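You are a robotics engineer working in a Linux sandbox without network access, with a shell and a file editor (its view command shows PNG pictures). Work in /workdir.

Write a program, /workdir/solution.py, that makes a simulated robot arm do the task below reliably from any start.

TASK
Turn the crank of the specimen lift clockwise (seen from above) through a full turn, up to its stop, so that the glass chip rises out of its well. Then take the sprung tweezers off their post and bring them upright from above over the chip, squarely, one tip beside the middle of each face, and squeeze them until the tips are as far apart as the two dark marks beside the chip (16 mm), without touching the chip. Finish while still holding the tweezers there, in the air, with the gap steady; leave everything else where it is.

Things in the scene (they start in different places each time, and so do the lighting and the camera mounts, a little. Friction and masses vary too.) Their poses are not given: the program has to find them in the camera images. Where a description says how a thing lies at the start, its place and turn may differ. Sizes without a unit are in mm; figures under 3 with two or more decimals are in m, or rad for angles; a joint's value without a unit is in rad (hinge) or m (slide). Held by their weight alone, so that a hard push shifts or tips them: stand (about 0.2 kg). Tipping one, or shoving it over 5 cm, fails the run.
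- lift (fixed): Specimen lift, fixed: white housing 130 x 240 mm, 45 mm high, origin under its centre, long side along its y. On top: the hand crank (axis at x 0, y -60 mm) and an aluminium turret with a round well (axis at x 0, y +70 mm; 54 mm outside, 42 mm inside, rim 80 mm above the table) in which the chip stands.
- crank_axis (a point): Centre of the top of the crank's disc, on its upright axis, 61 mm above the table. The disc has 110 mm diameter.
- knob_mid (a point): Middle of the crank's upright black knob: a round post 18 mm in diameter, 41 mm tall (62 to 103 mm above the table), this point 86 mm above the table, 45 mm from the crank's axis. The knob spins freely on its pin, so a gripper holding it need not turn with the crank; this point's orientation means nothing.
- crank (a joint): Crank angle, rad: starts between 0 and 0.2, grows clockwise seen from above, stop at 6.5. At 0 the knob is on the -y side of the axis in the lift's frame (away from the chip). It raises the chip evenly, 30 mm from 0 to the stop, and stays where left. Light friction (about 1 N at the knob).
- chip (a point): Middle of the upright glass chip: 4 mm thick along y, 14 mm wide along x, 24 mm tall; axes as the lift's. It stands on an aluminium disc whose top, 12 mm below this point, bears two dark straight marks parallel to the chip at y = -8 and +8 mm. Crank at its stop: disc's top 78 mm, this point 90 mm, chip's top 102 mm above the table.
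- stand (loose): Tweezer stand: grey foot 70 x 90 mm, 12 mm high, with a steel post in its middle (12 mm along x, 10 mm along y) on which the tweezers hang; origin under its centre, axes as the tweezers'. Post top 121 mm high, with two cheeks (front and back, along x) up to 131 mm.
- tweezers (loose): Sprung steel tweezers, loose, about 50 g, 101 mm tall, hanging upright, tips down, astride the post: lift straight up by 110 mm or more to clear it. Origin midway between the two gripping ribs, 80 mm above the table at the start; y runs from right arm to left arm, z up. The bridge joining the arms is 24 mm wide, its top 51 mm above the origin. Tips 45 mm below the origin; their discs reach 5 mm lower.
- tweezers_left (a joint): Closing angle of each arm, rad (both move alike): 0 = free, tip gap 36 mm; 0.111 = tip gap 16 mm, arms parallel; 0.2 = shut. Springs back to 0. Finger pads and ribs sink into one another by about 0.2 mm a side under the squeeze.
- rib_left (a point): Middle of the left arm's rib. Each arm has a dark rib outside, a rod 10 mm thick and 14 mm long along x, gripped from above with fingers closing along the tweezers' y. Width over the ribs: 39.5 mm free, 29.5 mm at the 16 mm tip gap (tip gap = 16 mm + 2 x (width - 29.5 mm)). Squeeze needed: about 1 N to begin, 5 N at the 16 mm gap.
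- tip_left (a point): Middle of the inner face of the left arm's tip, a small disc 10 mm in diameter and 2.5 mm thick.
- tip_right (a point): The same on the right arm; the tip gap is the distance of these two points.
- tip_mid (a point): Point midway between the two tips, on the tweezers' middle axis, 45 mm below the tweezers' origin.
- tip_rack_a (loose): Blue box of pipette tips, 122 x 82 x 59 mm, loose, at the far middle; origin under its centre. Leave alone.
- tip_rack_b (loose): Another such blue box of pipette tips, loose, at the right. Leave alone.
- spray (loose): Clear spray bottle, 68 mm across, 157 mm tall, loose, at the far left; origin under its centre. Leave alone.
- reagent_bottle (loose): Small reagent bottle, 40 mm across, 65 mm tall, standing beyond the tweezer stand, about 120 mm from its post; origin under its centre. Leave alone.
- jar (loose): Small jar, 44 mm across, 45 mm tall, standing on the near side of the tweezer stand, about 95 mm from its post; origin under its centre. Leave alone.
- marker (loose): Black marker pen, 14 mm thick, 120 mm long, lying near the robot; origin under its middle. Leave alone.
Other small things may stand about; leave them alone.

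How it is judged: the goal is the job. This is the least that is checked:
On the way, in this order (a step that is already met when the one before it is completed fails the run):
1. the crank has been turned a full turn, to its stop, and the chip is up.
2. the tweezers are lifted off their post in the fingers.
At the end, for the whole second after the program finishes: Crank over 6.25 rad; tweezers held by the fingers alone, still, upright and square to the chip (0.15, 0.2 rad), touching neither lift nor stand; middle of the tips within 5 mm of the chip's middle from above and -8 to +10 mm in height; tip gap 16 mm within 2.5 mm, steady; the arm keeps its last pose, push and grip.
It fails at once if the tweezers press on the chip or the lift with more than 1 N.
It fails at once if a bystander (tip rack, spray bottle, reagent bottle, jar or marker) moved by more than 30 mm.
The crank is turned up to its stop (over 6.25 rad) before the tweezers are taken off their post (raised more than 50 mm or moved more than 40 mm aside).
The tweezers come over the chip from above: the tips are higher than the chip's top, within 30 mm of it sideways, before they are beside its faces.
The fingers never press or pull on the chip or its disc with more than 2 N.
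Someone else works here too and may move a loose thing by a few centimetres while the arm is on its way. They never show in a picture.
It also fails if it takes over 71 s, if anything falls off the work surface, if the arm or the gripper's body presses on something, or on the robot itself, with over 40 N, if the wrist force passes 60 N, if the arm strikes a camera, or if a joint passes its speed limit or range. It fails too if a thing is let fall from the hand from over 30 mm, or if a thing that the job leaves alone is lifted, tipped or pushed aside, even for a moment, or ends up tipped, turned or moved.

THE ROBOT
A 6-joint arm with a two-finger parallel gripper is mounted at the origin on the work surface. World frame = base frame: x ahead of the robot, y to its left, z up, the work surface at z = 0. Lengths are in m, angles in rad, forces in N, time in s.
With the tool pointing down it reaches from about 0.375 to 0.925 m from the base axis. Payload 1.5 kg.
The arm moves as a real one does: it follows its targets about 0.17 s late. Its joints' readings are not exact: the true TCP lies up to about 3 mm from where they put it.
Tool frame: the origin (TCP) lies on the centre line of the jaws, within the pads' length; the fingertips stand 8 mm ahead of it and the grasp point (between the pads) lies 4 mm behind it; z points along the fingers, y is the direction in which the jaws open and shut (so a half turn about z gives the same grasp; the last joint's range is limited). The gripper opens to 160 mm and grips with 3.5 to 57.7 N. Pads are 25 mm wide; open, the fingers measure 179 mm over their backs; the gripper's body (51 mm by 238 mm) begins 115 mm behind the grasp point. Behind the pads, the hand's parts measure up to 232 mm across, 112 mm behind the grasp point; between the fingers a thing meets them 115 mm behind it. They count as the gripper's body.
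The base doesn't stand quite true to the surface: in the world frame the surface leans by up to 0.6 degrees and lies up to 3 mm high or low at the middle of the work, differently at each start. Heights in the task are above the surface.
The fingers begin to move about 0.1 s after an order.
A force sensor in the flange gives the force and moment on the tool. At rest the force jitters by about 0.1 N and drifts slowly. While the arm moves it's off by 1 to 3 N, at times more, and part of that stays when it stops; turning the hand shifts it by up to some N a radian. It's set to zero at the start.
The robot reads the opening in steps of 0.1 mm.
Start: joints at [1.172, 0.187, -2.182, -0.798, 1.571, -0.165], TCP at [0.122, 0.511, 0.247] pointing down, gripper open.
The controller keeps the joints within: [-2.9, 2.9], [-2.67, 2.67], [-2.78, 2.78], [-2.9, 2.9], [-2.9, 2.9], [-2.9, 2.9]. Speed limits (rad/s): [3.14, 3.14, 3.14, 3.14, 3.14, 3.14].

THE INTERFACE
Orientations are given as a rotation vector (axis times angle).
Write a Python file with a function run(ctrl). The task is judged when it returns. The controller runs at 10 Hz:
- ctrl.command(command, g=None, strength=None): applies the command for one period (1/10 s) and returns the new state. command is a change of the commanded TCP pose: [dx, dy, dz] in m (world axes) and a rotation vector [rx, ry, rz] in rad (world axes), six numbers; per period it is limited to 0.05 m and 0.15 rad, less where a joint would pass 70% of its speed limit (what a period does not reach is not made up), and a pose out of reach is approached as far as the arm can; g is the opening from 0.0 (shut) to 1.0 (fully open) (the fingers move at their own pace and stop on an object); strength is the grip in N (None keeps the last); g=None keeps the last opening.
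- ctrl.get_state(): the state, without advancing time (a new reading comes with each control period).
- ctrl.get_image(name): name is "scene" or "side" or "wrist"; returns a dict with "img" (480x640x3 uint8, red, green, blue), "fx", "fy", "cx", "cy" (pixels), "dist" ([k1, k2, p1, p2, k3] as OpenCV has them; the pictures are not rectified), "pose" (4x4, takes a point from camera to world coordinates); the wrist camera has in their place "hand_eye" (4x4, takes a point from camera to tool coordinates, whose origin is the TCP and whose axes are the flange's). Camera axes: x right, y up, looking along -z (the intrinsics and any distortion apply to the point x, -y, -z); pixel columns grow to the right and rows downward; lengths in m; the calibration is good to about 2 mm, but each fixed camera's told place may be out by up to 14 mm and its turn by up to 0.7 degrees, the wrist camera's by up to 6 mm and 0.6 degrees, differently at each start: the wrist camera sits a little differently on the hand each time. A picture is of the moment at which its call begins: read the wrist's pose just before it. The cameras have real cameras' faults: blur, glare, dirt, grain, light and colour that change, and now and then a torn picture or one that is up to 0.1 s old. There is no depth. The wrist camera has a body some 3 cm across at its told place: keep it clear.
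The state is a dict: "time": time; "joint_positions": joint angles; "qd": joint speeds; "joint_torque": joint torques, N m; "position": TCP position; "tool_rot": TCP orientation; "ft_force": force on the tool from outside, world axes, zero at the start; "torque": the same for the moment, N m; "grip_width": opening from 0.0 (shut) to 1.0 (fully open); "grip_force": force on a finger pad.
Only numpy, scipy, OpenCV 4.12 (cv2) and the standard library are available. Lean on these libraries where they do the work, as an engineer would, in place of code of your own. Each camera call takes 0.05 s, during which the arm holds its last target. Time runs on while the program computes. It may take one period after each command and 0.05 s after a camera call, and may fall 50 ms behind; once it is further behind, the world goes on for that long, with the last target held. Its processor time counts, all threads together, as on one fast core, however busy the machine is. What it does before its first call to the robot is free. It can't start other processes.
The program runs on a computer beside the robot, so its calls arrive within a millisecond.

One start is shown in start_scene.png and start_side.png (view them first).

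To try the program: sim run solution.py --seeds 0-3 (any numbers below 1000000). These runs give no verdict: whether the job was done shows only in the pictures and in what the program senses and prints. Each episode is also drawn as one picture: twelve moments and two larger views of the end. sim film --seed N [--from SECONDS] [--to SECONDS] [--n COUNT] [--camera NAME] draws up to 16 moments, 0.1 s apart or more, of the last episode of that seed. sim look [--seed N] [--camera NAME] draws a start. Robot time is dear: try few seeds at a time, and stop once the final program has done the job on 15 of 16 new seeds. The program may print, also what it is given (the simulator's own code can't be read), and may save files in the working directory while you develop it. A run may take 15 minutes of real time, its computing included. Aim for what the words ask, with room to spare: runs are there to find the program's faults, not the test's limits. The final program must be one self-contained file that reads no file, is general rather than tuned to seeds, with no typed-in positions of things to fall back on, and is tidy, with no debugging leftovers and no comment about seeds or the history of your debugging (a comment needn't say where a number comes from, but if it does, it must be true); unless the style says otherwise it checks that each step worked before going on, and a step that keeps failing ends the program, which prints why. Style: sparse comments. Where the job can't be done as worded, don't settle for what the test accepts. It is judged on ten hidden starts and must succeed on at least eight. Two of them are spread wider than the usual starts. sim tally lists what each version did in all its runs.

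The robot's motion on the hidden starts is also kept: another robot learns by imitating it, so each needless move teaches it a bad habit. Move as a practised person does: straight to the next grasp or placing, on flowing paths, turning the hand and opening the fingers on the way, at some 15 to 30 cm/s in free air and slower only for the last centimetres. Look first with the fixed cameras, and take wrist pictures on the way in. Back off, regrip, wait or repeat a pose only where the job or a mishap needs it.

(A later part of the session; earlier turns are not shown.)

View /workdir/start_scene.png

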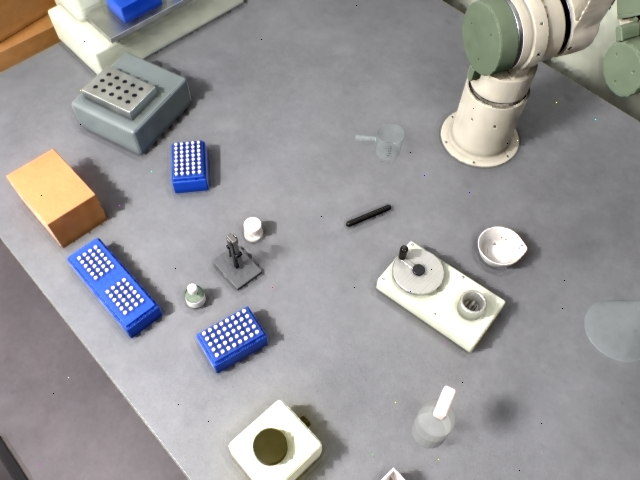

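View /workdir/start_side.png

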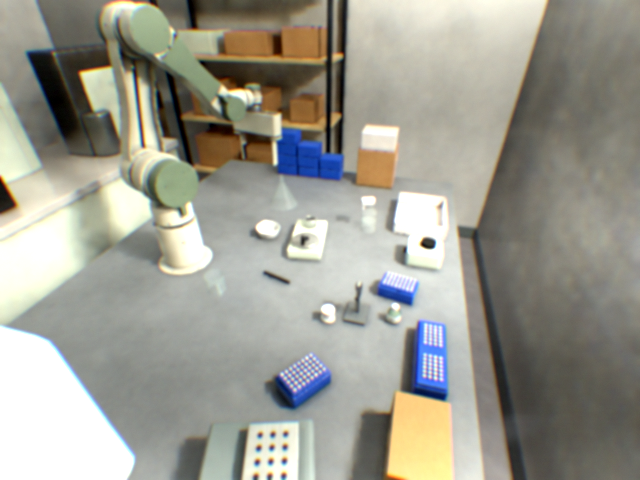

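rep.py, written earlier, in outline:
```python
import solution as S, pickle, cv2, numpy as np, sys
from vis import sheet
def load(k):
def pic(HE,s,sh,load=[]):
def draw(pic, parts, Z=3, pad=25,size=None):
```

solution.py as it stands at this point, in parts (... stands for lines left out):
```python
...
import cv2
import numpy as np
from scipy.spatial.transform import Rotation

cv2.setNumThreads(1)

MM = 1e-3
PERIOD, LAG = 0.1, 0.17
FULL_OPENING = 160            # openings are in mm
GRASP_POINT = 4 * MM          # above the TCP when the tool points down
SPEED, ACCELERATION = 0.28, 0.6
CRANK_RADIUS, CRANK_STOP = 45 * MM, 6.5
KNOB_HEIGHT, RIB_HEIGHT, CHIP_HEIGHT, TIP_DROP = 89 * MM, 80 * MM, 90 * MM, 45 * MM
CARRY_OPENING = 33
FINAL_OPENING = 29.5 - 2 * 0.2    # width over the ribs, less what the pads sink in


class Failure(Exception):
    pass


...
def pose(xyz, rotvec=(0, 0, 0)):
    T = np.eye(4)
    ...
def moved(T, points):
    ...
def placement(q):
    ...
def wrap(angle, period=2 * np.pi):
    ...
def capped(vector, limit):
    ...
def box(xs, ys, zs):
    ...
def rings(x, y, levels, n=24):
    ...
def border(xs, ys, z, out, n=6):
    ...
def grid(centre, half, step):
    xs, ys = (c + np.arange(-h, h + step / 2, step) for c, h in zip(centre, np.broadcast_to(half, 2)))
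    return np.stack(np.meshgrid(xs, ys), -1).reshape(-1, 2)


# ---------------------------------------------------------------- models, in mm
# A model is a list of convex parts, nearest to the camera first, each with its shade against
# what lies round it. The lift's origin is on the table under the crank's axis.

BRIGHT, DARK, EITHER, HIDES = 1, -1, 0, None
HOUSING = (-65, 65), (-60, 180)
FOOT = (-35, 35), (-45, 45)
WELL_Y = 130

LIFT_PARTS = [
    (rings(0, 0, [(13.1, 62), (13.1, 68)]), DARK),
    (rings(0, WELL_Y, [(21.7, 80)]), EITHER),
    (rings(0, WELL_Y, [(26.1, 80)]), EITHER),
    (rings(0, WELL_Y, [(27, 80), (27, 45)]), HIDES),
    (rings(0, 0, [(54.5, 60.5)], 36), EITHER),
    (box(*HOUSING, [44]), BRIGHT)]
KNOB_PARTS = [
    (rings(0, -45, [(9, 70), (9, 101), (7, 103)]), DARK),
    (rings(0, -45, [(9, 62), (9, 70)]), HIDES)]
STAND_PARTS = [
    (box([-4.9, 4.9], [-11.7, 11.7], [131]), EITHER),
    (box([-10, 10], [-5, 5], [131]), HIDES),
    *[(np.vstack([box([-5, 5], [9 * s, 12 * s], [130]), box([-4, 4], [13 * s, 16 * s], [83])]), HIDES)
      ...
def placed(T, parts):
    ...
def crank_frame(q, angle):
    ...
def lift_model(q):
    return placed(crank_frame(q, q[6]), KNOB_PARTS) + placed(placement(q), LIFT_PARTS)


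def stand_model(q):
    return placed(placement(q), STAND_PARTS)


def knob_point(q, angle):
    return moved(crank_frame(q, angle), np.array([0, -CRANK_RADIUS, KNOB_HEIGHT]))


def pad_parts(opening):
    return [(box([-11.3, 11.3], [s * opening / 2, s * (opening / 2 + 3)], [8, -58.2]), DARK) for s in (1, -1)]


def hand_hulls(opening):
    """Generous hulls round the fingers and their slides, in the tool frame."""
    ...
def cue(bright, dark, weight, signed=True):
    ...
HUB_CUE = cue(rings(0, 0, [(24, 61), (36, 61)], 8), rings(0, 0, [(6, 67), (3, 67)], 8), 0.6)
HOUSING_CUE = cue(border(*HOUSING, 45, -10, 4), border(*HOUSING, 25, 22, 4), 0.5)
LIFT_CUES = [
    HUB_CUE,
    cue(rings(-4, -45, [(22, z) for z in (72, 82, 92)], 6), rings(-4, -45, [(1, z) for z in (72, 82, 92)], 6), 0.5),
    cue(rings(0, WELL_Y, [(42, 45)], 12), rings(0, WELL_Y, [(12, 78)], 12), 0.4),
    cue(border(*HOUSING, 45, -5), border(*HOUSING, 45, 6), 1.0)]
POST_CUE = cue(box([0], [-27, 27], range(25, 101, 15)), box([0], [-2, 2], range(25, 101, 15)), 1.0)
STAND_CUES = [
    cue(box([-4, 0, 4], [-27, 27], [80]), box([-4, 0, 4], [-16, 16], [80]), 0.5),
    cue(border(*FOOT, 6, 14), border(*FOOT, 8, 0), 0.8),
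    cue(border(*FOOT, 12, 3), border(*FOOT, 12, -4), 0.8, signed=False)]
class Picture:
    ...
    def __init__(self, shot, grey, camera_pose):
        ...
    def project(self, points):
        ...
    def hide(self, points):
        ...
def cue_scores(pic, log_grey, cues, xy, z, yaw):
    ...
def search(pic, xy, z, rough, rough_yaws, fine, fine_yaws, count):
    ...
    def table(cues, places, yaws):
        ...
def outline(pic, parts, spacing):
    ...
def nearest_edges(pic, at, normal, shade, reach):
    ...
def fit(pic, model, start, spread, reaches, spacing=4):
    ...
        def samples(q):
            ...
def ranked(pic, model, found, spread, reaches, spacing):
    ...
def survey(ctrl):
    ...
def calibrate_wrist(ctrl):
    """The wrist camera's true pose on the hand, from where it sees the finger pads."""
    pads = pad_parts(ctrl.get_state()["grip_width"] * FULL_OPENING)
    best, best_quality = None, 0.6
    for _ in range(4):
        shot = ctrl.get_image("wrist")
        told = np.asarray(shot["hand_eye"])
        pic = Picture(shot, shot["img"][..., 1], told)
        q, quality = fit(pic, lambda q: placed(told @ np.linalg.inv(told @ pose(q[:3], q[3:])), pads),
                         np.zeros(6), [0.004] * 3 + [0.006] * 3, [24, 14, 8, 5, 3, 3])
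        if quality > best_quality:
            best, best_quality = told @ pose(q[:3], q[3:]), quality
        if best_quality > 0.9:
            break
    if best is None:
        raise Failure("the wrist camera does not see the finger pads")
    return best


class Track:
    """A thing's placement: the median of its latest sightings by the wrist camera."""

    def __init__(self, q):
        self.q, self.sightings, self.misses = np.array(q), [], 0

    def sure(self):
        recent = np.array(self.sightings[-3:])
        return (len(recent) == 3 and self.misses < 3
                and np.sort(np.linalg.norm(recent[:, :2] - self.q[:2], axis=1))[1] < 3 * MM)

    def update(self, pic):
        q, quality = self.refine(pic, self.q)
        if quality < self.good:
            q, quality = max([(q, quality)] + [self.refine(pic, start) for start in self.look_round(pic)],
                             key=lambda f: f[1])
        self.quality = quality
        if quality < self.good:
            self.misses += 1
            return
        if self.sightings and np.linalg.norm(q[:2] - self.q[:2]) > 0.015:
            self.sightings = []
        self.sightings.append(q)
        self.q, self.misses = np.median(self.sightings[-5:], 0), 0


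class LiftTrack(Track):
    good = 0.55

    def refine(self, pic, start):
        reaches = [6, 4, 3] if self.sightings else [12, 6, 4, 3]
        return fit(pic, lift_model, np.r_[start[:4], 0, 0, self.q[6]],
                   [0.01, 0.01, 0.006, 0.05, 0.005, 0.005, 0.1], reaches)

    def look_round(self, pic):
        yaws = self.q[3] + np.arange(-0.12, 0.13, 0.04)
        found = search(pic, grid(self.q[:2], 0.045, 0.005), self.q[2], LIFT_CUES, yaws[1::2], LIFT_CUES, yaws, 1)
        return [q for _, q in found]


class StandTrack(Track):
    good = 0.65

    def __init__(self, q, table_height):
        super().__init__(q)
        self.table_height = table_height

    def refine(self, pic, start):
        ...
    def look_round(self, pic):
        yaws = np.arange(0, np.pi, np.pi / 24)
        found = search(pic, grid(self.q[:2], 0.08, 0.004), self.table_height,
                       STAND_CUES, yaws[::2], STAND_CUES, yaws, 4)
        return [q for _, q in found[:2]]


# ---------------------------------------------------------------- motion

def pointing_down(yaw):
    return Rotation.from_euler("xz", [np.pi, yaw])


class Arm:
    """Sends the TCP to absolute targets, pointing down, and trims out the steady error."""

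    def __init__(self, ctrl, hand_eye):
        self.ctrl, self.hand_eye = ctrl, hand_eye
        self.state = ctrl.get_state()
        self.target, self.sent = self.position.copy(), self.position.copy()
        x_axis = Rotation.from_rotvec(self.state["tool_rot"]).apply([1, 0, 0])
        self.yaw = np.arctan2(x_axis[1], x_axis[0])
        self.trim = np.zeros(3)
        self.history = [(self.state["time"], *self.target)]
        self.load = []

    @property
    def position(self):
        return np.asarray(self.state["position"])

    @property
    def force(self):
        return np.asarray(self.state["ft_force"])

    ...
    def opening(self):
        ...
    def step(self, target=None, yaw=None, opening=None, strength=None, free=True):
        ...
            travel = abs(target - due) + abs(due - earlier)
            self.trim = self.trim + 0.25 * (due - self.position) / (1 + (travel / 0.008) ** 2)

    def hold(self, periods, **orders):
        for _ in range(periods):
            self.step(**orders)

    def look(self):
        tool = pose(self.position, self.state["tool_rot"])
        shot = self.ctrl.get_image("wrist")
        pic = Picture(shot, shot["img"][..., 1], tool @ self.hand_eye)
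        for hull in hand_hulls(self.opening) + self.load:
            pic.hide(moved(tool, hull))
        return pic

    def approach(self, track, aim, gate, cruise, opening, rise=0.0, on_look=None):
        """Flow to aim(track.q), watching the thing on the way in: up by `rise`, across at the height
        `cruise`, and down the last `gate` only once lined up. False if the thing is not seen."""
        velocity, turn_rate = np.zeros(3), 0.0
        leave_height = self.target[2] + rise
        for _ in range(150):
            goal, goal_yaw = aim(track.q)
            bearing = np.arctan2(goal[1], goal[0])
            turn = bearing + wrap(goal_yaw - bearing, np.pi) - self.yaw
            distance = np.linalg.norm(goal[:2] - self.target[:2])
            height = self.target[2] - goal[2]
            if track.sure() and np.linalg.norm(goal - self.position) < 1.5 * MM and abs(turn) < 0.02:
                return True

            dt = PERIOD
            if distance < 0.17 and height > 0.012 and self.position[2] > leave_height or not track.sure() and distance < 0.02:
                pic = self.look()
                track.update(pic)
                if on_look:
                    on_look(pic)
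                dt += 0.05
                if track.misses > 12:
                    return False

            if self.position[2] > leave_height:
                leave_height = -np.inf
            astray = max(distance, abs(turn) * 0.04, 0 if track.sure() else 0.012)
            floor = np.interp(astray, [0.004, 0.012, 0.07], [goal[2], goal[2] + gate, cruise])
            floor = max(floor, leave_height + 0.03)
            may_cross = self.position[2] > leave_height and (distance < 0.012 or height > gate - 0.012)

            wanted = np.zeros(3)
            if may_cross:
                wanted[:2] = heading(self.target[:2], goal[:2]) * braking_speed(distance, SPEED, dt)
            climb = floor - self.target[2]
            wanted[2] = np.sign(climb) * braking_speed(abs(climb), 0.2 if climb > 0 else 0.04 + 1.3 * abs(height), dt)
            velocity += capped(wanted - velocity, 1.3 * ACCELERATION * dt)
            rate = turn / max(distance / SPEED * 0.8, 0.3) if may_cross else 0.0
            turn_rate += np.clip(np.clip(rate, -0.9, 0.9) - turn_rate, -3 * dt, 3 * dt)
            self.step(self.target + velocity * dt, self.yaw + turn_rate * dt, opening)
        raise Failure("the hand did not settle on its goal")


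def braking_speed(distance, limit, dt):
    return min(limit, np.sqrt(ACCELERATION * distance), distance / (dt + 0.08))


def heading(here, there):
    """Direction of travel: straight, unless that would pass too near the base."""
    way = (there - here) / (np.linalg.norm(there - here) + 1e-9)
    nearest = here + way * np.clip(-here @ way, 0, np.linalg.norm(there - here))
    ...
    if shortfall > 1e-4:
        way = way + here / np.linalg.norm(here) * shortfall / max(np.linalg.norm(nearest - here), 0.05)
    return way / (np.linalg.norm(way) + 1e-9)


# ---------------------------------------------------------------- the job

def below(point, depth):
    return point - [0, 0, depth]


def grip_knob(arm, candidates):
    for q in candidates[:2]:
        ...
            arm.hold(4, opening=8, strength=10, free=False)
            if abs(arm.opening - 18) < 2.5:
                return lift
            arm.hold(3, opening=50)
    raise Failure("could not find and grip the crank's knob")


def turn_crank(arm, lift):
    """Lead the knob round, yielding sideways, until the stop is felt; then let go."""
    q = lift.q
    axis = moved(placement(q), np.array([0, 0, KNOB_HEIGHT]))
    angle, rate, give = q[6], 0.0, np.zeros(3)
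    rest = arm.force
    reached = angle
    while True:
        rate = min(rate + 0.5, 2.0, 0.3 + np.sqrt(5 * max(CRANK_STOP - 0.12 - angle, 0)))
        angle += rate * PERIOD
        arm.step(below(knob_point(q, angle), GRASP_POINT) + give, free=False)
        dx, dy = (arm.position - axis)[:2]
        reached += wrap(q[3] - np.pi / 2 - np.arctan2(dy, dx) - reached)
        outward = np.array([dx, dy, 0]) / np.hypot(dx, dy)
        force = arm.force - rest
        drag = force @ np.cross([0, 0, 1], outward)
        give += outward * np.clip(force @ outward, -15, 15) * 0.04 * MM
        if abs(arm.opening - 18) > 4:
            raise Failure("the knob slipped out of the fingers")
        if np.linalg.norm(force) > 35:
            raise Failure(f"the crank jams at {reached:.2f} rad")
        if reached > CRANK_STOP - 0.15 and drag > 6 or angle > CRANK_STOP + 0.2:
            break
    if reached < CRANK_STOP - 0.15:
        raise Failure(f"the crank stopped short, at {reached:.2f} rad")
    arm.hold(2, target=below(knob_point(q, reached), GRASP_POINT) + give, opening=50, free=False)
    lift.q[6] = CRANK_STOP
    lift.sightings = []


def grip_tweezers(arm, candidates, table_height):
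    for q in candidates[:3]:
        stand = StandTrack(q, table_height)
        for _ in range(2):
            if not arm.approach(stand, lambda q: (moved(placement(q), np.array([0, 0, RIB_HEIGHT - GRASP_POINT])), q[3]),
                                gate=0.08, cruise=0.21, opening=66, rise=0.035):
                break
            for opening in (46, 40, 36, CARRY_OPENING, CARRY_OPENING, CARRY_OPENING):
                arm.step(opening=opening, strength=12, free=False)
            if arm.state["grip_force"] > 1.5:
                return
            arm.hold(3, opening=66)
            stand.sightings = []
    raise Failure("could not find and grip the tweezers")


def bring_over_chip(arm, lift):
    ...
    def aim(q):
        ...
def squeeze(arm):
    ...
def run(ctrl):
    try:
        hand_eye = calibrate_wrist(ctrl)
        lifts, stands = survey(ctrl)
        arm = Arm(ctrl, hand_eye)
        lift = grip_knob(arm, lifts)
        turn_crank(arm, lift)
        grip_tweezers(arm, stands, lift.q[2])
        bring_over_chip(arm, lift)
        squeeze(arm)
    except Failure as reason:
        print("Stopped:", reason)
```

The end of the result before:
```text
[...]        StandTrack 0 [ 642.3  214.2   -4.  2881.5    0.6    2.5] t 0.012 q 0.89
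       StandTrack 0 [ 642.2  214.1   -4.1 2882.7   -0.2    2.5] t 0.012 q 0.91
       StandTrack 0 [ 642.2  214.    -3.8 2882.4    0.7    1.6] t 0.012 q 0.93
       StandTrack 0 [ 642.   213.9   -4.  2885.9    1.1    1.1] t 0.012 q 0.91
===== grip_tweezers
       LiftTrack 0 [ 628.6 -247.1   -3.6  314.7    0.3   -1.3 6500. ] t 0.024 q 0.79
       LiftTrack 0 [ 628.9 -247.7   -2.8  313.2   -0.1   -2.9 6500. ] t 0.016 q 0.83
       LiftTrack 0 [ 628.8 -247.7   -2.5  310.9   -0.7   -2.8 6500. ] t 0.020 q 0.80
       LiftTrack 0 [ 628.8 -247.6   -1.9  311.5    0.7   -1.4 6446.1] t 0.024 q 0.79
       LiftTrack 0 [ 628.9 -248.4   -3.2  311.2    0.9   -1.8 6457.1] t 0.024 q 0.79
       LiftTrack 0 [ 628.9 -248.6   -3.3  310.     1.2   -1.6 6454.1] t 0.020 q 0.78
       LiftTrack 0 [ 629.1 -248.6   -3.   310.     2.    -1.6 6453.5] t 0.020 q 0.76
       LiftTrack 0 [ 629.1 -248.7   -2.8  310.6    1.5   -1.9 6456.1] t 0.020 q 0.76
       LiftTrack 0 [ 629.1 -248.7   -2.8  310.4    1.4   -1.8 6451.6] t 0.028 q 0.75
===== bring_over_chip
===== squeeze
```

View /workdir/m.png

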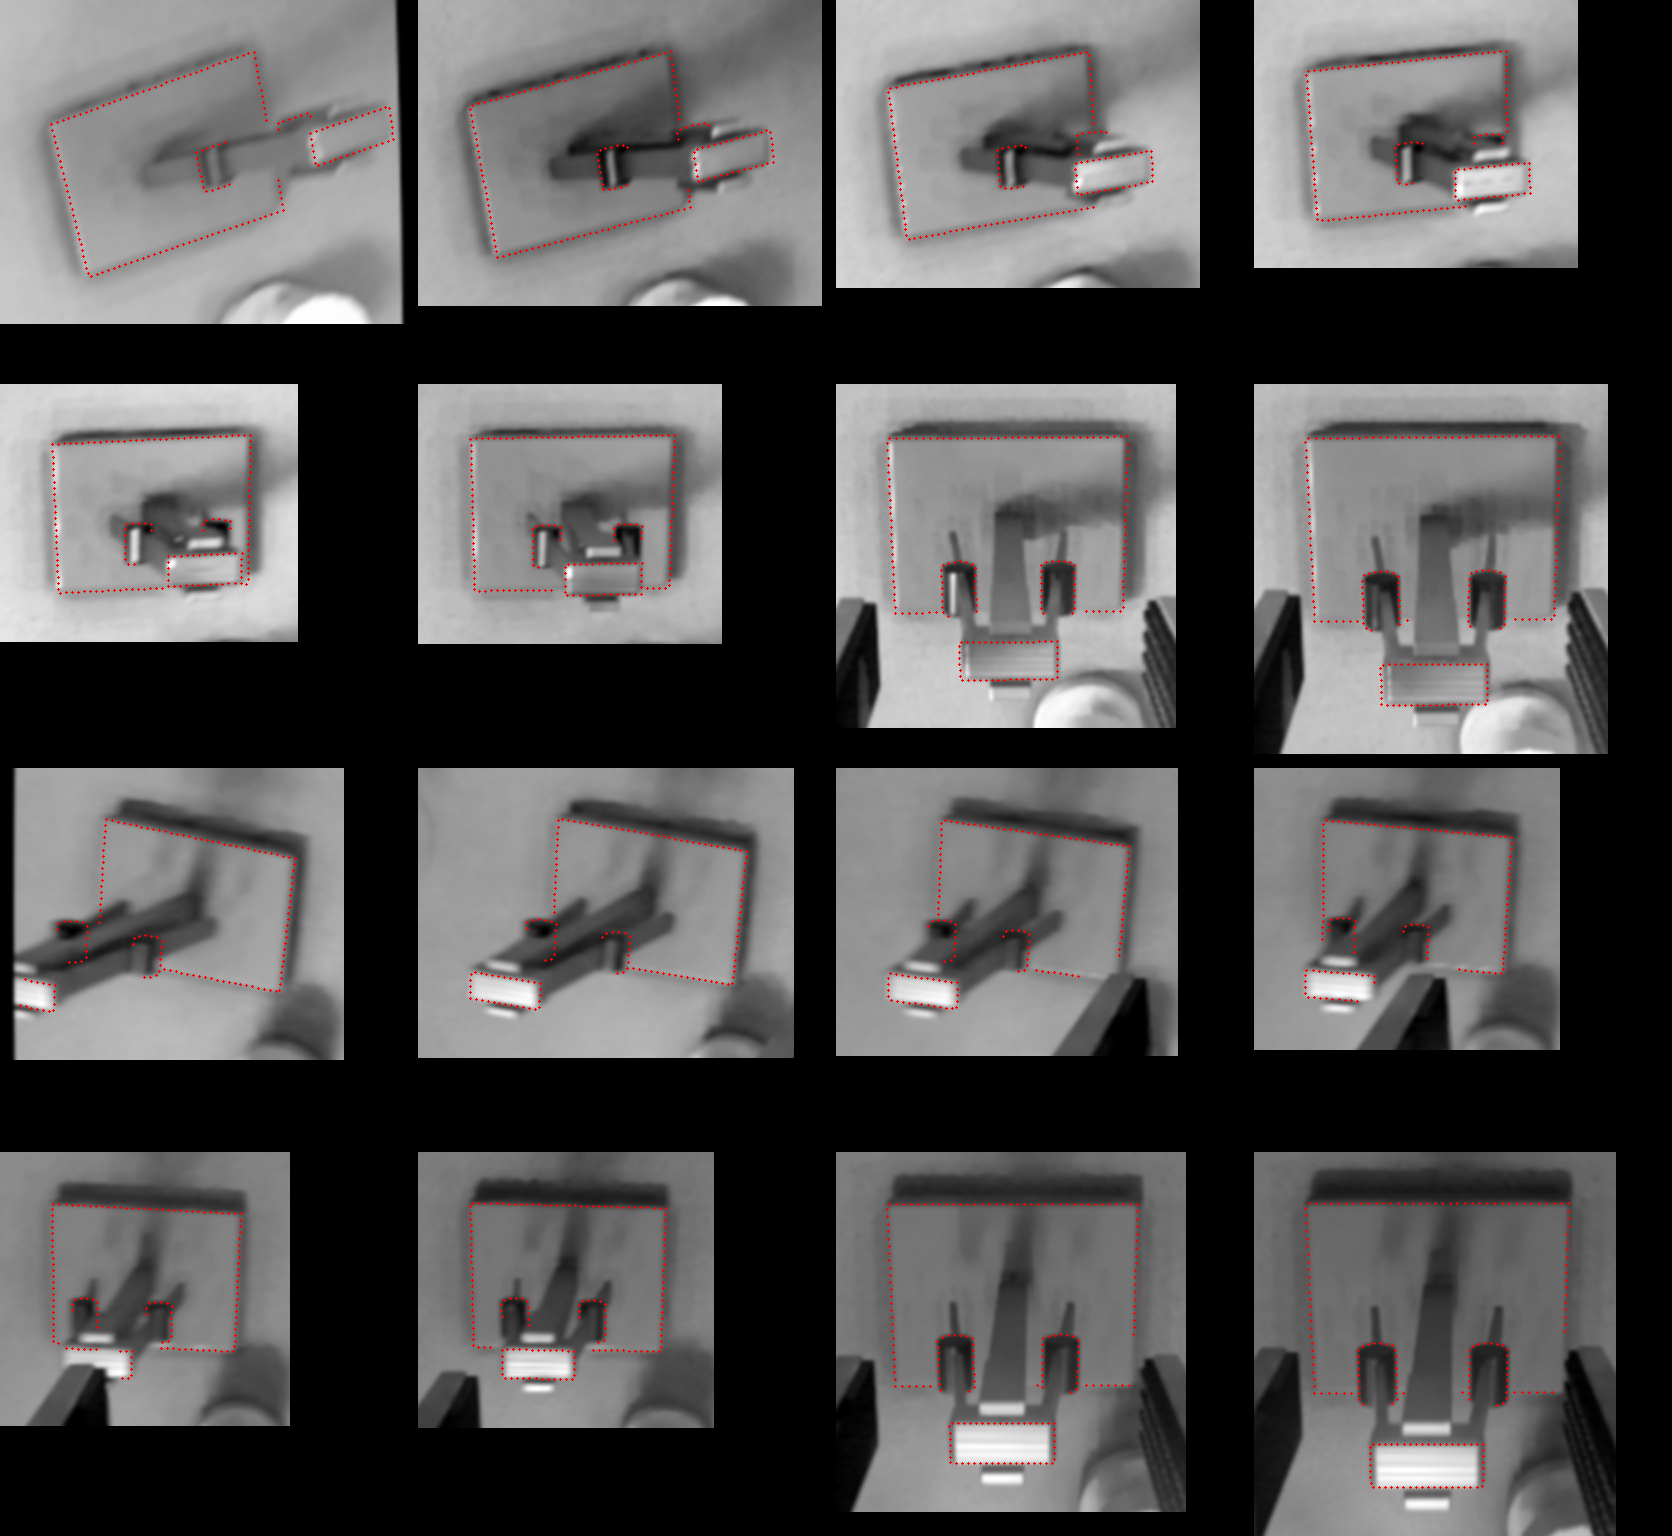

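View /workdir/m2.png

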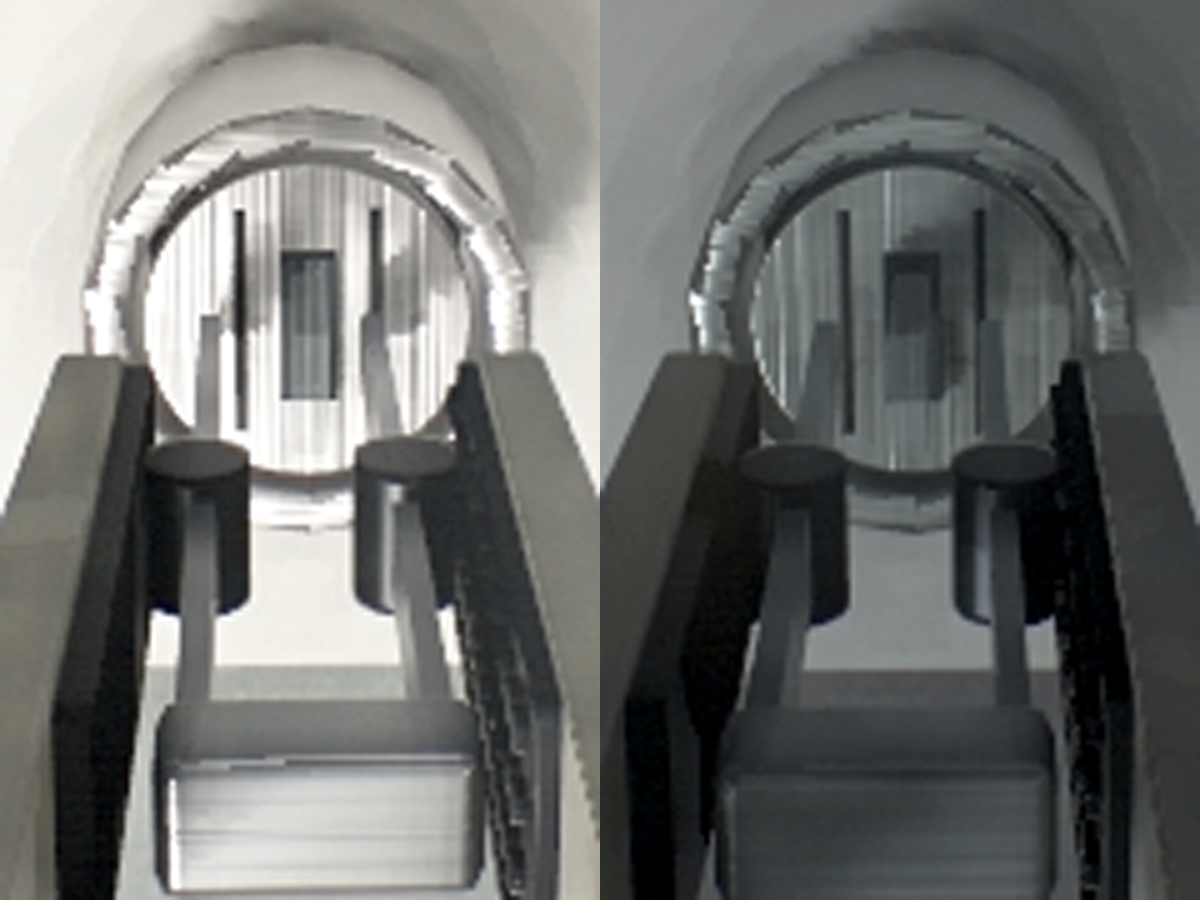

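```bash
cd /workdir; python3 - <<'E'
s=open('solution.py').read()
def rep(a,b):
    global s
    assert s.count(a)==1,a
    s=s.replace(a,b)
rep('''    (box([-10, 10], [-5, 5], [131]), HIDES),
''','''    *[(box([7.4 * s, 9.9 * s], [-5, 5], [131]), EITHER) for s in (1, -1)],
    (box([-10, 10], [-5, 5], [131]), HIDES),
''')
rep('''def knob_point(''','''def tweezers_parts(opening):
    """The tweezers about their own origin, squeezed by fingers at this opening."""
    parts = [(box([-4.9, 4.9], [-11.7, 11.7], [51]), EITHER), (box([-5, 5], [-12, 12], [41, 51]), HIDES)]
    rib = opening / 2 - 4.8
    tip = 2 * rib - 10.25
    for s in (1, -1):
        parts += [
            (np.vstack([box([-5, 5], [8 * s, 12 * s], [45]), box([-4, 4], [(rib - 2) * s, (rib + 2) * s], [3])]), HIDES),
            (rings(0, rib * s, [(5, -7), (5, 7)], 16)[:, ::-1], DARK),
            (np.vstack([box([-4, 4], [(rib - 2) * s, (rib + 2) * s], [0]),
                        box([-3, 3], [(tip - 2) * s, (tip + 2) * s], [-30])]), HIDES),
            (rings(0, -45, [(5, (tip - 1.25) * s), (5, (tip + 1.25) * s)], 12)[:, [0, 2, 1]], EITHER)]
    return parts


def knob_point(''')
open('solution.py','w').write(s)
E
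cat > t5.py <<'E'
from rep import *
ims=[]
for k in sys.argv[1:]:
    HE,F,ev=load(k); G=[f for f in F if f[0] in('grip_tweezers','squeeze')]
    for i,f in enumerate(G):
        p=pic(HE,f[1],f[2]); T=S.pose(f[1]['position'],f[1]['tool_rot'])@S.pose([0,0,-.004],[np.pi,0,0])
        parts=S.tweezers_parts(f[1]['grip_width']*160)
        m=lambda q:S.placed(T@S.placement(q),parts)
        q,ok=S.fit(p,m,np.zeros(6),[.002,.0003,.0015,.005,.03,.03],[7,4,3],2)
        print(q*1e3,round(ok,2),S.moved(S.placement(q),np.array([0,0,-.045]))*1e3)
        if i in(0,4,len(G)-2,len(G)-1): ims.append(draw(p,m(q),4,15))
    print()
cv2.imwrite('m.png',sheet(ims,4))
E
python3 t5.py 10064_4887 10220_4770
```

View /workdir/m.png

```text
[-0.2  0.   0.2  0.1 19.4 21.6] 0.8 [ -1.2   0.9 -44.8]
[-0.2  0.   0.4  0.3 19.2  5. ] 0.8 [ -0.4   0.9 -44.6]
[-0.1  0.   0.5 -0.1 19.6  7.2] 0.81 [ -0.5   0.9 -44.5]
[-0.1  0.1  0.3  0.4 19.7 21.8] 0.89 [ -1.1   1.  -44.7]
[-0.1  0.1  0.4  0.4 19.9 21.7] 0.89 [ -1.1   1.  -44.6]
[-0.1  0.1  0.4  0.4 19.6 20.7] 0.9 [ -1.1   1.  -44.6]
[-0.2  0.1  0.3  0.4 19.6 20.3] 0.9 [ -1.1   1.  -44.7]
[-0.1  0.1  0.4  0.4 19.5 21. ] 0.89 [ -1.1   1.  -44.6]
[-0.1  0.1  0.3  0.3 20.2 20.2] 0.86 [ -1.    1.  -44.6]
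[-0.3  0.1  0.2  0.3 21.3 20.2] 0.88 [ -1.2   1.  -44.7]

[-1.3  0.1 -0.4 -0.4 16.1 -7.3] 0.96 [ -0.9   0.9 -45.4]
[-1.2  0.1 -0.2 -0.2 14.5 -4.6] 0.96 [ -1.    0.8 -45.2]
[-1.   0.1  0.1 -0.6 15.3 -4.5] 0.93 [ -0.8   0.8 -44.9]
[-0.9  0.1  0.3 -0.4 15.5  1.9] 0.82 [ -1.    0.8 -44.7]
[-1.   0.1  0.1 -0.2 15.8 -2.5] 0.92 [ -0.9   0.9 -44.9]
[-1.   0.1  0.1 -0.2 15.7 -3.8] 0.94 [ -0.8   0.8 -44.9]
[-0.9  0.1  0.4 -0.1 15.  -3.3] 0.92 [ -0.8   0.8 -44.6]
[-0.9  0.1  0.6 -0.1 15.2 -2.8] 0.86 [ -0.7   0.8 -44.4]
[-0.9  0.1  0.6 -0.2 14.9 -2.9] 0.85 [ -0.8   0.8 -44.4]
[-1.   0.2  0.5 -0.  10.4 -2.6] 0.91 [ -0.9   0.6 -44.5]
```

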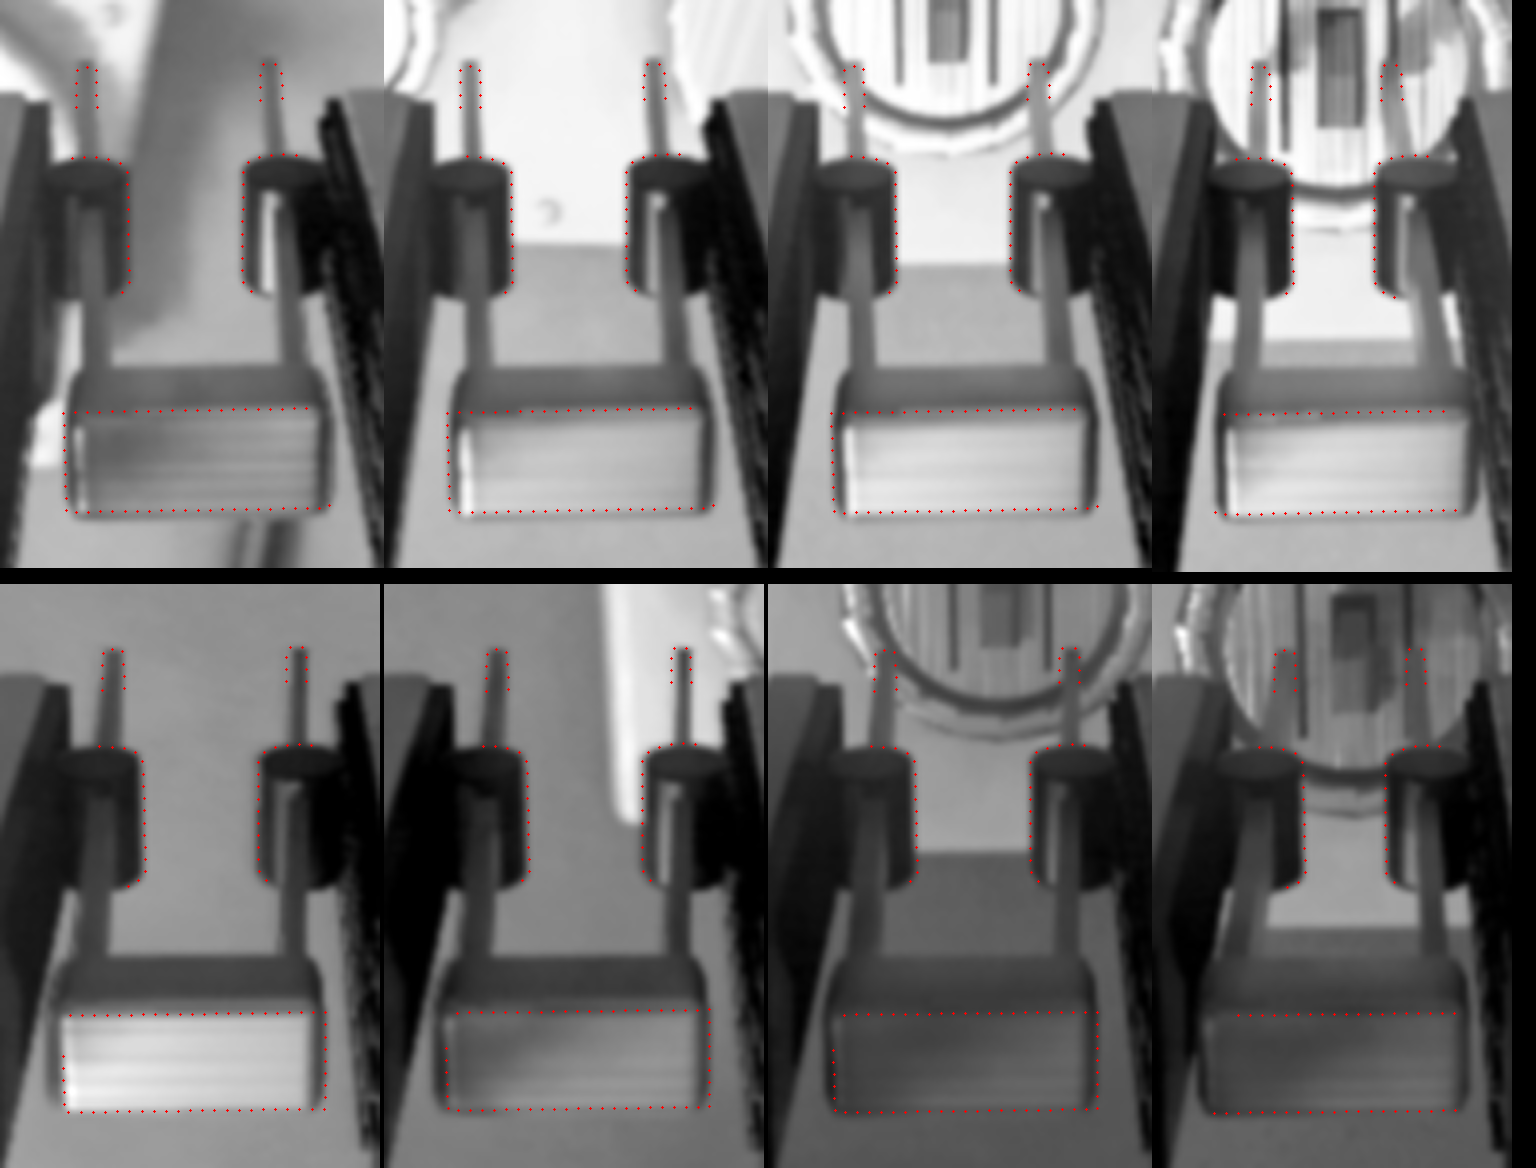

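```bash
cd /workdir; python3 - <<'E'
s=open('solution.py').read()
def rep(a,b):
    global s
    assert s.count(a)==1,a
    s=s.replace(a,b)
rep('''KNOB_PARTS = [''','''MARK_PARTS = [(box([-12, 12], [y - 0.7, y + 0.7], [78]), DARK) for y in (WELL_Y - 8, WELL_Y + 8)]
KNOB_PARTS = [''')
rep('''    return placed(crank_frame(q, q[6]), KNOB_PARTS) + placed(placement(q), LIFT_PARTS)''',
'''    fixed = MARK_PARTS + LIFT_PARTS if q[6] > np.pi else LIFT_PARTS
    return placed(crank_frame(q, q[6]), KNOB_PARTS) + placed(placement(q), fixed)''')
rep("    good = 0.65","    good = 0.6")
rep("    good = 0.55","    good = 0.5")
rep("0.08, 0.004), self.table","0.08, 0.005), self.table")
rep("STAND_CUES, yaws, 4)","STAND_CUES, yaws, 3)")
i=s.index("        self.load = []\n"); j=s.index("def braking_speed")
s=s[:i]+s[i:j].replace("        self.load = []\n","")+s[j:]
i=s.index("    def look(self):"); j=s.index("def braking_speed")
s=s[:i]+'''    def look(self):
        tool = self.tool
        shot = self.ctrl.get_image("wrist")
        pic = Picture(shot, shot["img"][..., 1], tool @ self.hand_eye)
        for hull in hand_hulls(self.opening):
            pic.hide(moved(tool, hull))
        return pic

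    def approach(self, track, aim, gate, cruise, opening=None, rise=0.0, on_look=None):
        """Flow to aim(track.q), watching the thing on the way in: straight up by `rise`, across at the
        height `cruise`, and down the last `gate` only once lined up. False if the thing is not seen."""
        velocity, turn_rate, off_radial = np.zeros(3), 0.0, 0.0
        start_height = self.target[2]
        rising = rise > 0
        track.misses = 0
        for _ in range(150):
            goal, goal_yaw = aim(track.q)
            bearing = np.arctan2(goal[1], goal[0])
            off_radial = 0.3 * off_radial + wrap(goal_yaw - bearing - 0.3 * off_radial, np.pi)
            turn = bearing + off_radial - self.yaw
            distance = np.linalg.norm(goal[:2] - self.target[:2])
            height = self.target[2] - goal[2]
            sure = track.sure()
            if sure and np.hypot(distance, height) < 1.5 * MM and abs(turn) < 0.02:
                self.step(goal, self.yaw + turn)
                return True

            rising = rising and self.position[2] < start_height + rise
            wanted, rate = np.zeros(3), 0.0
            if not rising and (distance < 0.012 or height > gate - 0.012):
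                wanted[:2] = heading(self.target[:2], goal[:2]) * braking_speed(distance, SPEED)
                rate = np.clip(turn / max(0.8 * distance / SPEED, 0.3), -0.9, 0.9)
            astray = max(distance, abs(turn) * 0.04, 0 if sure else 0.012)
            level = np.interp(astray, [0.004, 0.012, 0.07, 0.4],
                              [goal[2], goal[2] + gate, cruise, max(cruise, start_height)])
            climb = (max(level, start_height + rise + 0.03) if rising else level) - self.target[2]
            wanted[2] = np.sign(climb) * braking_speed(abs(climb), 0.2 if climb > 0 else 0.04 + 1.3 * abs(height))

            dt = PERIOD
            if not rising and distance < 0.17 and (height > 0.02 or not sure):
                pic = self.look()
                dt += CAMERA_TIME
                if on_look:
                    on_look(pic)
                track.update(pic)
                if track.misses > 12:
                    return False
            velocity += capped(wanted - velocity, 1.3 * ACCELERATION * dt)
            turn_rate += np.clip(rate - turn_rate, -3 * dt, 3 * dt)
            self.step(self.target + velocity * dt, self.yaw + turn_rate * dt, opening)
        raise Failure("the hand did not settle on its goal")


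'''+s[j:]
rep('''def braking_speed(distance, limit, dt):
    return min(limit, np.sqrt(ACCELERATION * distance), distance / (dt + 0.08))''','''def braking_speed(distance, limit):
    return min(limit, np.sqrt(ACCELERATION * distance), distance / 0.2)''')
rep("PERIOD, LAG = 0.1, 0.17","PERIOD, CAMERA_TIME, LAG = 0.1, 0.05, 0.17")
rep('''    @property
    def force(self):''','''    @property
    def tool(self):
        return pose(self.position, self.state["tool_rot"])

    @property
    def force(self):''')
i=s.index("def below(")
s=s[:i]+'''def knob_grasp(q, angle):
    return moved(crank_frame(q, angle), np.array([0, -CRANK_RADIUS, KNOB_HEIGHT - GRASP_POINT]))


def grip_knob(arm, candidates):
    """Returns the lift's track and the force reading of the free hand."""
    for q in candidates[:2]:
        lift = LiftTrack(q)
        while arm.approach(lift, lambda q: (knob_grasp(q, q[6]), q[3]), gate=0.045, cruise=0.21, opening=KNOB_OPENING):
            arm.step(opening=8, strength=10)
            unloaded = arm.force
            arm.hold(2, free=False)
            if abs(arm.opening - KNOB_WIDTH) < 2.5:
                return lift, unloaded
            arm.hold(3, opening=KNOB_OPENING)
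            lift.forget("the fingers keep missing the knob")
    raise Failure("the wrist camera does not find the lift")


def turn_crank(arm, lift, unloaded):
    """Lead the knob round, yielding across its path, until the stop is felt; then let go."""
    q = lift.q
    angle = reached = q[6]
    rate, give = 0.0, np.zeros(3)
    while angle < CRANK_STOP + 0.25:
        rate = min(rate + 0.5, 2.0, 0.25 + np.sqrt(5 * max(CRANK_STOP - 0.08 - angle, 0)))
        angle += rate * PERIOD
        arm.step(knob_grasp(q, angle) + give, free=False)
        dx, dy = arm.position[:2] - q[:2]
        reached += wrap(q[3] - np.pi / 2 - np.arctan2(dy, dx) - reached)
        backward = np.array([-dy, dx, 0]) / np.hypot(dx, dy)
        force = arm.force - unloaded
        drag = force @ backward
        give += capped(force - drag * backward, 15) * 0.04 * MM
        if abs(arm.opening - KNOB_WIDTH) > 4:
            raise Failure("the knob slipped out of the fingers")
        if np.linalg.norm(force) > 35:
            raise Failure(f"the crank jams at {reached:.2f} rad")
        if reached > CRANK_STOP - 0.12 and drag > 5:
            break
    else:
        raise Failure(f"the crank's stop was not felt by {reached:.2f} rad")
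    arm.step(knob_grasp(q, reached) + give, free=False)
    arm.hold(2, opening=TWEEZERS_OPENING, free=False)
    lift.q[6] = CRANK_STOP


def grip_tweezers(arm, candidates, table_height):
    def aim(q):
        return moved(placement(q), np.array([0, 0, RIB_HEIGHT - GRASP_POINT])), q[3]

    for q in candidates[:3]:
        stand = StandTrack(q, table_height)
        while arm.approach(stand, aim, gate=0.08, cruise=0.21, opening=TWEEZERS_OPENING, rise=0.03):
            for opening in (48, 43, 39, 36, CARRY_OPENING, CARRY_OPENING):
                arm.step(opening=opening, strength=12, free=opening > 40)
            if arm.state["grip_force"] > 1.5:
                return
            arm.hold(3, opening=TWEEZERS_OPENING)
            stand.forget("the fingers keep missing the tweezers")
    raise Failure("the wrist camera does not find the tweezers")


def bring_over_chip(arm, lift):
    """Lift the tweezers off their post and lower their tips, as they lie in the hand, beside the chip."""
    grasp_frame = pose([0, 0, -GRASP_POINT], [np.pi, 0, 0])
    holds = []

    def measure_hold(pic):
        frame, parts = arm.tool @ grasp_frame, tweezers_parts(arm.opening)
        if len(holds) < 5:
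            q, quality = fit(pic, lambda q: placed(frame @ placement(q), parts), np.zeros(6),
                             [0.002, 0.0003, 0.0015, 0.005, 0.03, 0.03], [8, 4, 3], 2)
            if quality > 0.6:
                holds.append(q)
        pic.hide(moved(frame, box([-9, 9], [-17, 17], [-51, 54])))

    def aim(q):
        hold = np.median(holds, 0) if holds else np.zeros(6)
        tips = moved(placement(hold), np.array([0, 0, -TIP_DROP])) + [0, 0, GRASP_POINT]
        chip = moved(placement(q), np.array([0, WELL_Y * MM, CHIP_HEIGHT]))
        return chip - Rotation.from_euler("z", arm.yaw).apply(tips), q[3]

    lift = LiftTrack(lift.q)
    if not arm.approach(lift, aim, gate=0.04, cruise=0.225, rise=0.11, on_look=measure_hold):
        raise Failure("lost sight of the lift")
    if arm.state["grip_force"] < 1.5:
        raise Failure("the tweezers are no longer in the fingers")
    if holds and np.linalg.norm(np.median(holds, 0)[4:]) > 0.15:
        raise Failure("the tweezers hang askew in the fingers")


def squeeze(arm):
    arm.hold(2)
    for opening in np.linspace(CARRY_OPENING, FINAL_OPENING, 5)[1:]:
        arm.step(opening=opening)
    for _ in range(5):
        arm.hold(3, opening=opening, free=False)
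        if abs(arm.opening - FINAL_OPENING) < 0.25:
            return
        opening -= arm.opening - FINAL_OPENING
    raise Failure(f"the fingers stay {arm.opening:.1f} mm apart")


def run(ctrl):
    try:
        hand_eye = calibrate_wrist(ctrl)
        lifts, stands = survey(ctrl)
        arm = Arm(ctrl, hand_eye)
        lift, unloaded = grip_knob(arm, lifts)
        # The scene camera misplaces the stand much as it did the lift.
        scene_error = np.r_[capped(lift.q[:2] - lifts[0][:2], 0.03), np.zeros(4)]
        turn_crank(arm, lift, unloaded)
        grip_tweezers(arm, [q + scene_error for q in stands], lift.q[2])
        bring_over_chip(arm, lift)
        squeeze(arm)
    except Failure as reason:
        print("Stopped:", reason)
'''
i=s.index("def knob_point("); j=s.index("def pad_parts")
s=s[:i]+s[j:]
rep("CARRY_OPENING = 33\n","KNOB_WIDTH, KNOB_OPENING, TWEEZERS_OPENING, CARRY_OPENING = 18, 46, 58, 33\n")
rep('''        self.q, self.sightings, self.misses = np.array(q), [], 0
''','''        self.q, self.sightings, self.misses, self.retries = np.array(q), [], 0, 2

    def forget(self, reason):
        """Start afresh after a missed grasp, unless that has happened too often."""
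        if not self.retries:
            raise Failure(reason)
        self.sightings, self.retries = [], self.retries - 1
''')
rep("""def pointing_down(yaw):
    return Rotation.from_euler("xz", [np.pi, yaw])


""","")
open('solution.py','w').write(s)
E
cat > summ.py <<'E'
from rep import *
import glob,os
ks=sys.argv[1:]
if ks[0].isdigit(): ks=[os.path.basename(f)[1:-4] for f in sorted(glob.glob('d/r*.pkl'),key=os.path.getmtime)[-int(ks[0]):]]
ims=[]
for k in ks:
    HE,F,ev=load(k); print('##',k,'T %.1f'%F[-1][1]['time'])
    for ph in ('survey','turn_crank','grip_tweezers'):
        T=[f[3] for f in F if f[0]==ph and f[3]]
        if not T: continue
        Q=np.array([t[3] for t in T if t[2]==0])*1e3
        if len(Q): print('  ',ph[:6],'q',' '.join('%d'%(t[6]*100) for t in T),'| est',T[-1][4]*1e3,'sd',Q[-5:,:4].std(0))
    ph=None;C=[];dt=[]
    for e in ev:
        if e[0]=='done': ph=e[1]
        if e[0]=='cmd':
            dt.append(e[3]['time'])
            if ph=='grip_knob': C.append(e[3]['ft_force'])
    sv=[e[3] for e in ev if e[0]=='done' and e[1]=='survey'][0]
    try:
        l=[f[3] for f in F if f[0]=='survey'][-1][4]; s=[f[3] for f in F if f[0]=='turn_crank'][-1][4]
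        print('   scene err',(l-sv[0][0])[:2]*1e3,'stand resid',((s-sv[1][0])[:2]-(l-sv[0][0])[:2])*1e3,'crank F',np.abs(C-C[0]).max(0),len(C),'max dt %.2f'%np.diff(dt).max())
        l=[f[3] for f in F if f[0]=='grip_tweezers'][-1][4]
        f=F[-1];p=pic(HE,f[1],f[2]); T=S.pose(f[1]['position'],f[1]['tool_rot'])@S.pose([0,0,-.004],[np.pi,0,0]); parts=S.tweezers_parts(f[1]['grip_width']*160)
        q,ok=S.fit(p,lambda q:S.placed(T@S.placement(q),parts),np.zeros(6),[.002,.0003,.0015,.005,.03,.03],[7,4,3],2)
        p.hide(S.moved(T,S.box([-9,9],[-17,17],[-51,54]))); l2,ok2=S.LiftTrack(l).refine(p,l)
        tip=S.moved(np.linalg.inv(S.placement(l2))@T@S.placement(q),np.array([0,0,-.045]))*1e3-[0,130,90]
        print('   hold',q*1e3,'%.2f'%ok,'TIP',tip,'%.2f crank %.2f'%(ok2,l2[6]),'open %.1f'%(f[1]['grip_width']*160))
    except Exception as x: print('   ERR',x)
    im=end(k,3); cv2.putText(im,k,(5,20),0,.6,(0,0,255),2); ims.append(im)
cv2.imwrite('m2.png',sheet(ims,4))
E
sim run dev.py --seeds 2-5 | grep -v drawn; python3 summ.py 4
```

View /workdir/m2.png

```text
seed 2: ran (18.67 s, 0.88 s of it while the program computed)
  peaks (forces smoothed over 0.04 s; joint_speed as a share of its limit): {'wrist_N': 19.47, 'joint_speed': 0.24}
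  printed:
    key 10208_4998 calibrate_wrist 0.1 survey 1.1 grip_knob 4.7 turn_crank 9.1 grip_tweezers 12.7 bring_over_chip 16.4 squeeze 17.3 open 29.22 F 5.02
seed 3: ran (20.64 s, 0.84 s of it while the program computed)
  peaks (forces smoothed over 0.04 s; joint_speed as a share of its limit): {'wrist_N': 15.45, 'joint_speed': 0.22}
  printed:
    key 10129_4910 calibrate_wrist 0.1 survey 1.0 grip_knob 6.2 turn_crank 10.5 grip_tweezers 15.0 bring_over_chip 18.4 squeeze 19.3 open 29.22 F 5.02
seed 4: ran (17.86 s, 0.56 s of it while the program computed)
  peaks (forces smoothed over 0.04 s; joint_speed as a share of its limit): {'wrist_N': 14.85, 'joint_speed': 0.31}
  printed:
    key 10284_5192 calibrate_wrist 0.1 survey 0.8 grip_knob 4.5 turn_crank 8.8 grip_tweezers 12.1 bring_over_chip 15.6 squeeze 16.5 open 29.22 F 5.02
seed 5: ran (20.85 s, 0.85 s of it while the program computed)
  peaks (forces smoothed over 0.04 s; joint_speed as a share of its limit): {'wrist_N': 15.84, 'joint_speed': 0.25}
  printed:
    key 10165_4781 calibrate_wrist 0.1 survey 1.1 grip_knob 6.1 turn_crank 10.4 grip_tweezers 15.0 bring_over_chip 18.6 squeeze 19.5 open 29.22 F 5.01
4 run
## 10284_5192 T 16.5
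   survey q 58 73 68 68 68 73 72 74 68 | est [ 495.5   99.8    0.5 -293.9   -1.6    0.5   26.1] sd [0.5 0.2 1.1 1.1]
   turn_c q 71 77 80 82 84 94 91 85 83 88 | est [ 487.  -153.6   -0.6   31.6   -2.6    1.6] sd [0.1 0.7 0.2 1.4]
   grip_t q 60 67 67 70 71 70 74 66 | est [ 494.7  100.5   -0.6 -295.8    0.1   -1.3 6490.4] sd [0.1 0.1 0.7 1.7]
   scene err [13.6  4.8] stand resid [-1.3  2.7] crank F [ 7.9  7.1 13. ] 43 max dt 0.15
   hold [-0.2  0.1  0.6 -0.3 -5.5 -7.5] 0.86 TIP [-1.1  0.5 -2.1] 0.63 crank 6.47 open 29.2
## 10208_4998 T 17.3
   survey q 60 68 64 69 72 74 77 77 71 | est [ 521.9  144.7   -0.4 -290.3   -0.7   -1.6   89.4] sd [0.2 0.2 0.5 0.8]
   turn_c q 69 78 75 78 83 85 84 84 80 79 | est [ 650.3 -151.7   -0.7   32.4    3.6   -2.1] sd [0.1 0.1 0.3 3.9]
   grip_t q 77 85 78 73 74 74 76 79 | est [ 520.6  145.4   -2.3 -289.4    0.5   -0.9 6484.2] sd [0.3 0.2 0.8 0.5]
   scene err [ -0.2 -20.2] stand resid [ 2.5 -2.9] crank F [14.  10.1 13.9] 44 max dt 0.15
   hold [-0.4  0.1  0.1 -0.1 -0.1  2. ] 0.80 TIP [-0.5  0.3 -1. ] 0.71 crank 6.48 open 29.2
## 10129_4910 T 19.3
   survey q 73 79 76 78 77 78 72 72 73 | est [ 589.6 -269.6   -5.    55.1    0.8   -3.6   27.1] sd [0.1 0.1 0.7 0.4]
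   turn_c q 77 79 69 75 81 83 83 69 86 75 | est [ 605.2  189.9   -3.3 3079.5    2.5   -4.9] sd [0.2 0.2 0.5 3.1]
   grip_t q 65 74 72 67 72 72 70 69 | est [ 589.2 -269.9   -6.    56.     1.3   -3.  6494.1] sd [0.1 0.2 0.4 1.5]
   scene err [-7.6 -3.2] stand resid [2.3 4.1] crank F [ 9.4  5.2 12.2] 43 max dt 0.15
   hold [-1.3  0.2  0.5  0.2 27.6  7.1] 0.84 TIP [-0.4  0.6 -1.6] 0.66 crank 6.49 open 29.2
## 10165_4781 T 19.5
   survey q 76 78 74 70 69 70 67 61 64 | est [ 434.3 -299.3   -4.5 -151.1   -0.5   -3.4    7.3] sd [0.5 0.2 1.1 0.7]
   turn_c q 84 85 87 88 88 87 84 88 88 82 | est [ 624.2  167.3   -3.  -117.9    3.    -3.5] sd [0.2 0.2 0.4 3. ]
   grip_t q 81 83 80 77 78 75 78 76 | est [ 433.3 -299.8   -8.1 -147.6    0.9   -1.9 6503.7] sd [0.8 0.7 1.4 1.2]
   scene err [-2.2 10. ] stand resid [ 1.2 -0.9] crank F [11.   9.2 10.4] 43 max dt 0.15
   hold [-1.   0.1  0.8  0.1 19.4 -9.8] 0.77 TIP [-1.5 -0.6 -3.3] 0.65 crank 6.50 open 29.2
```

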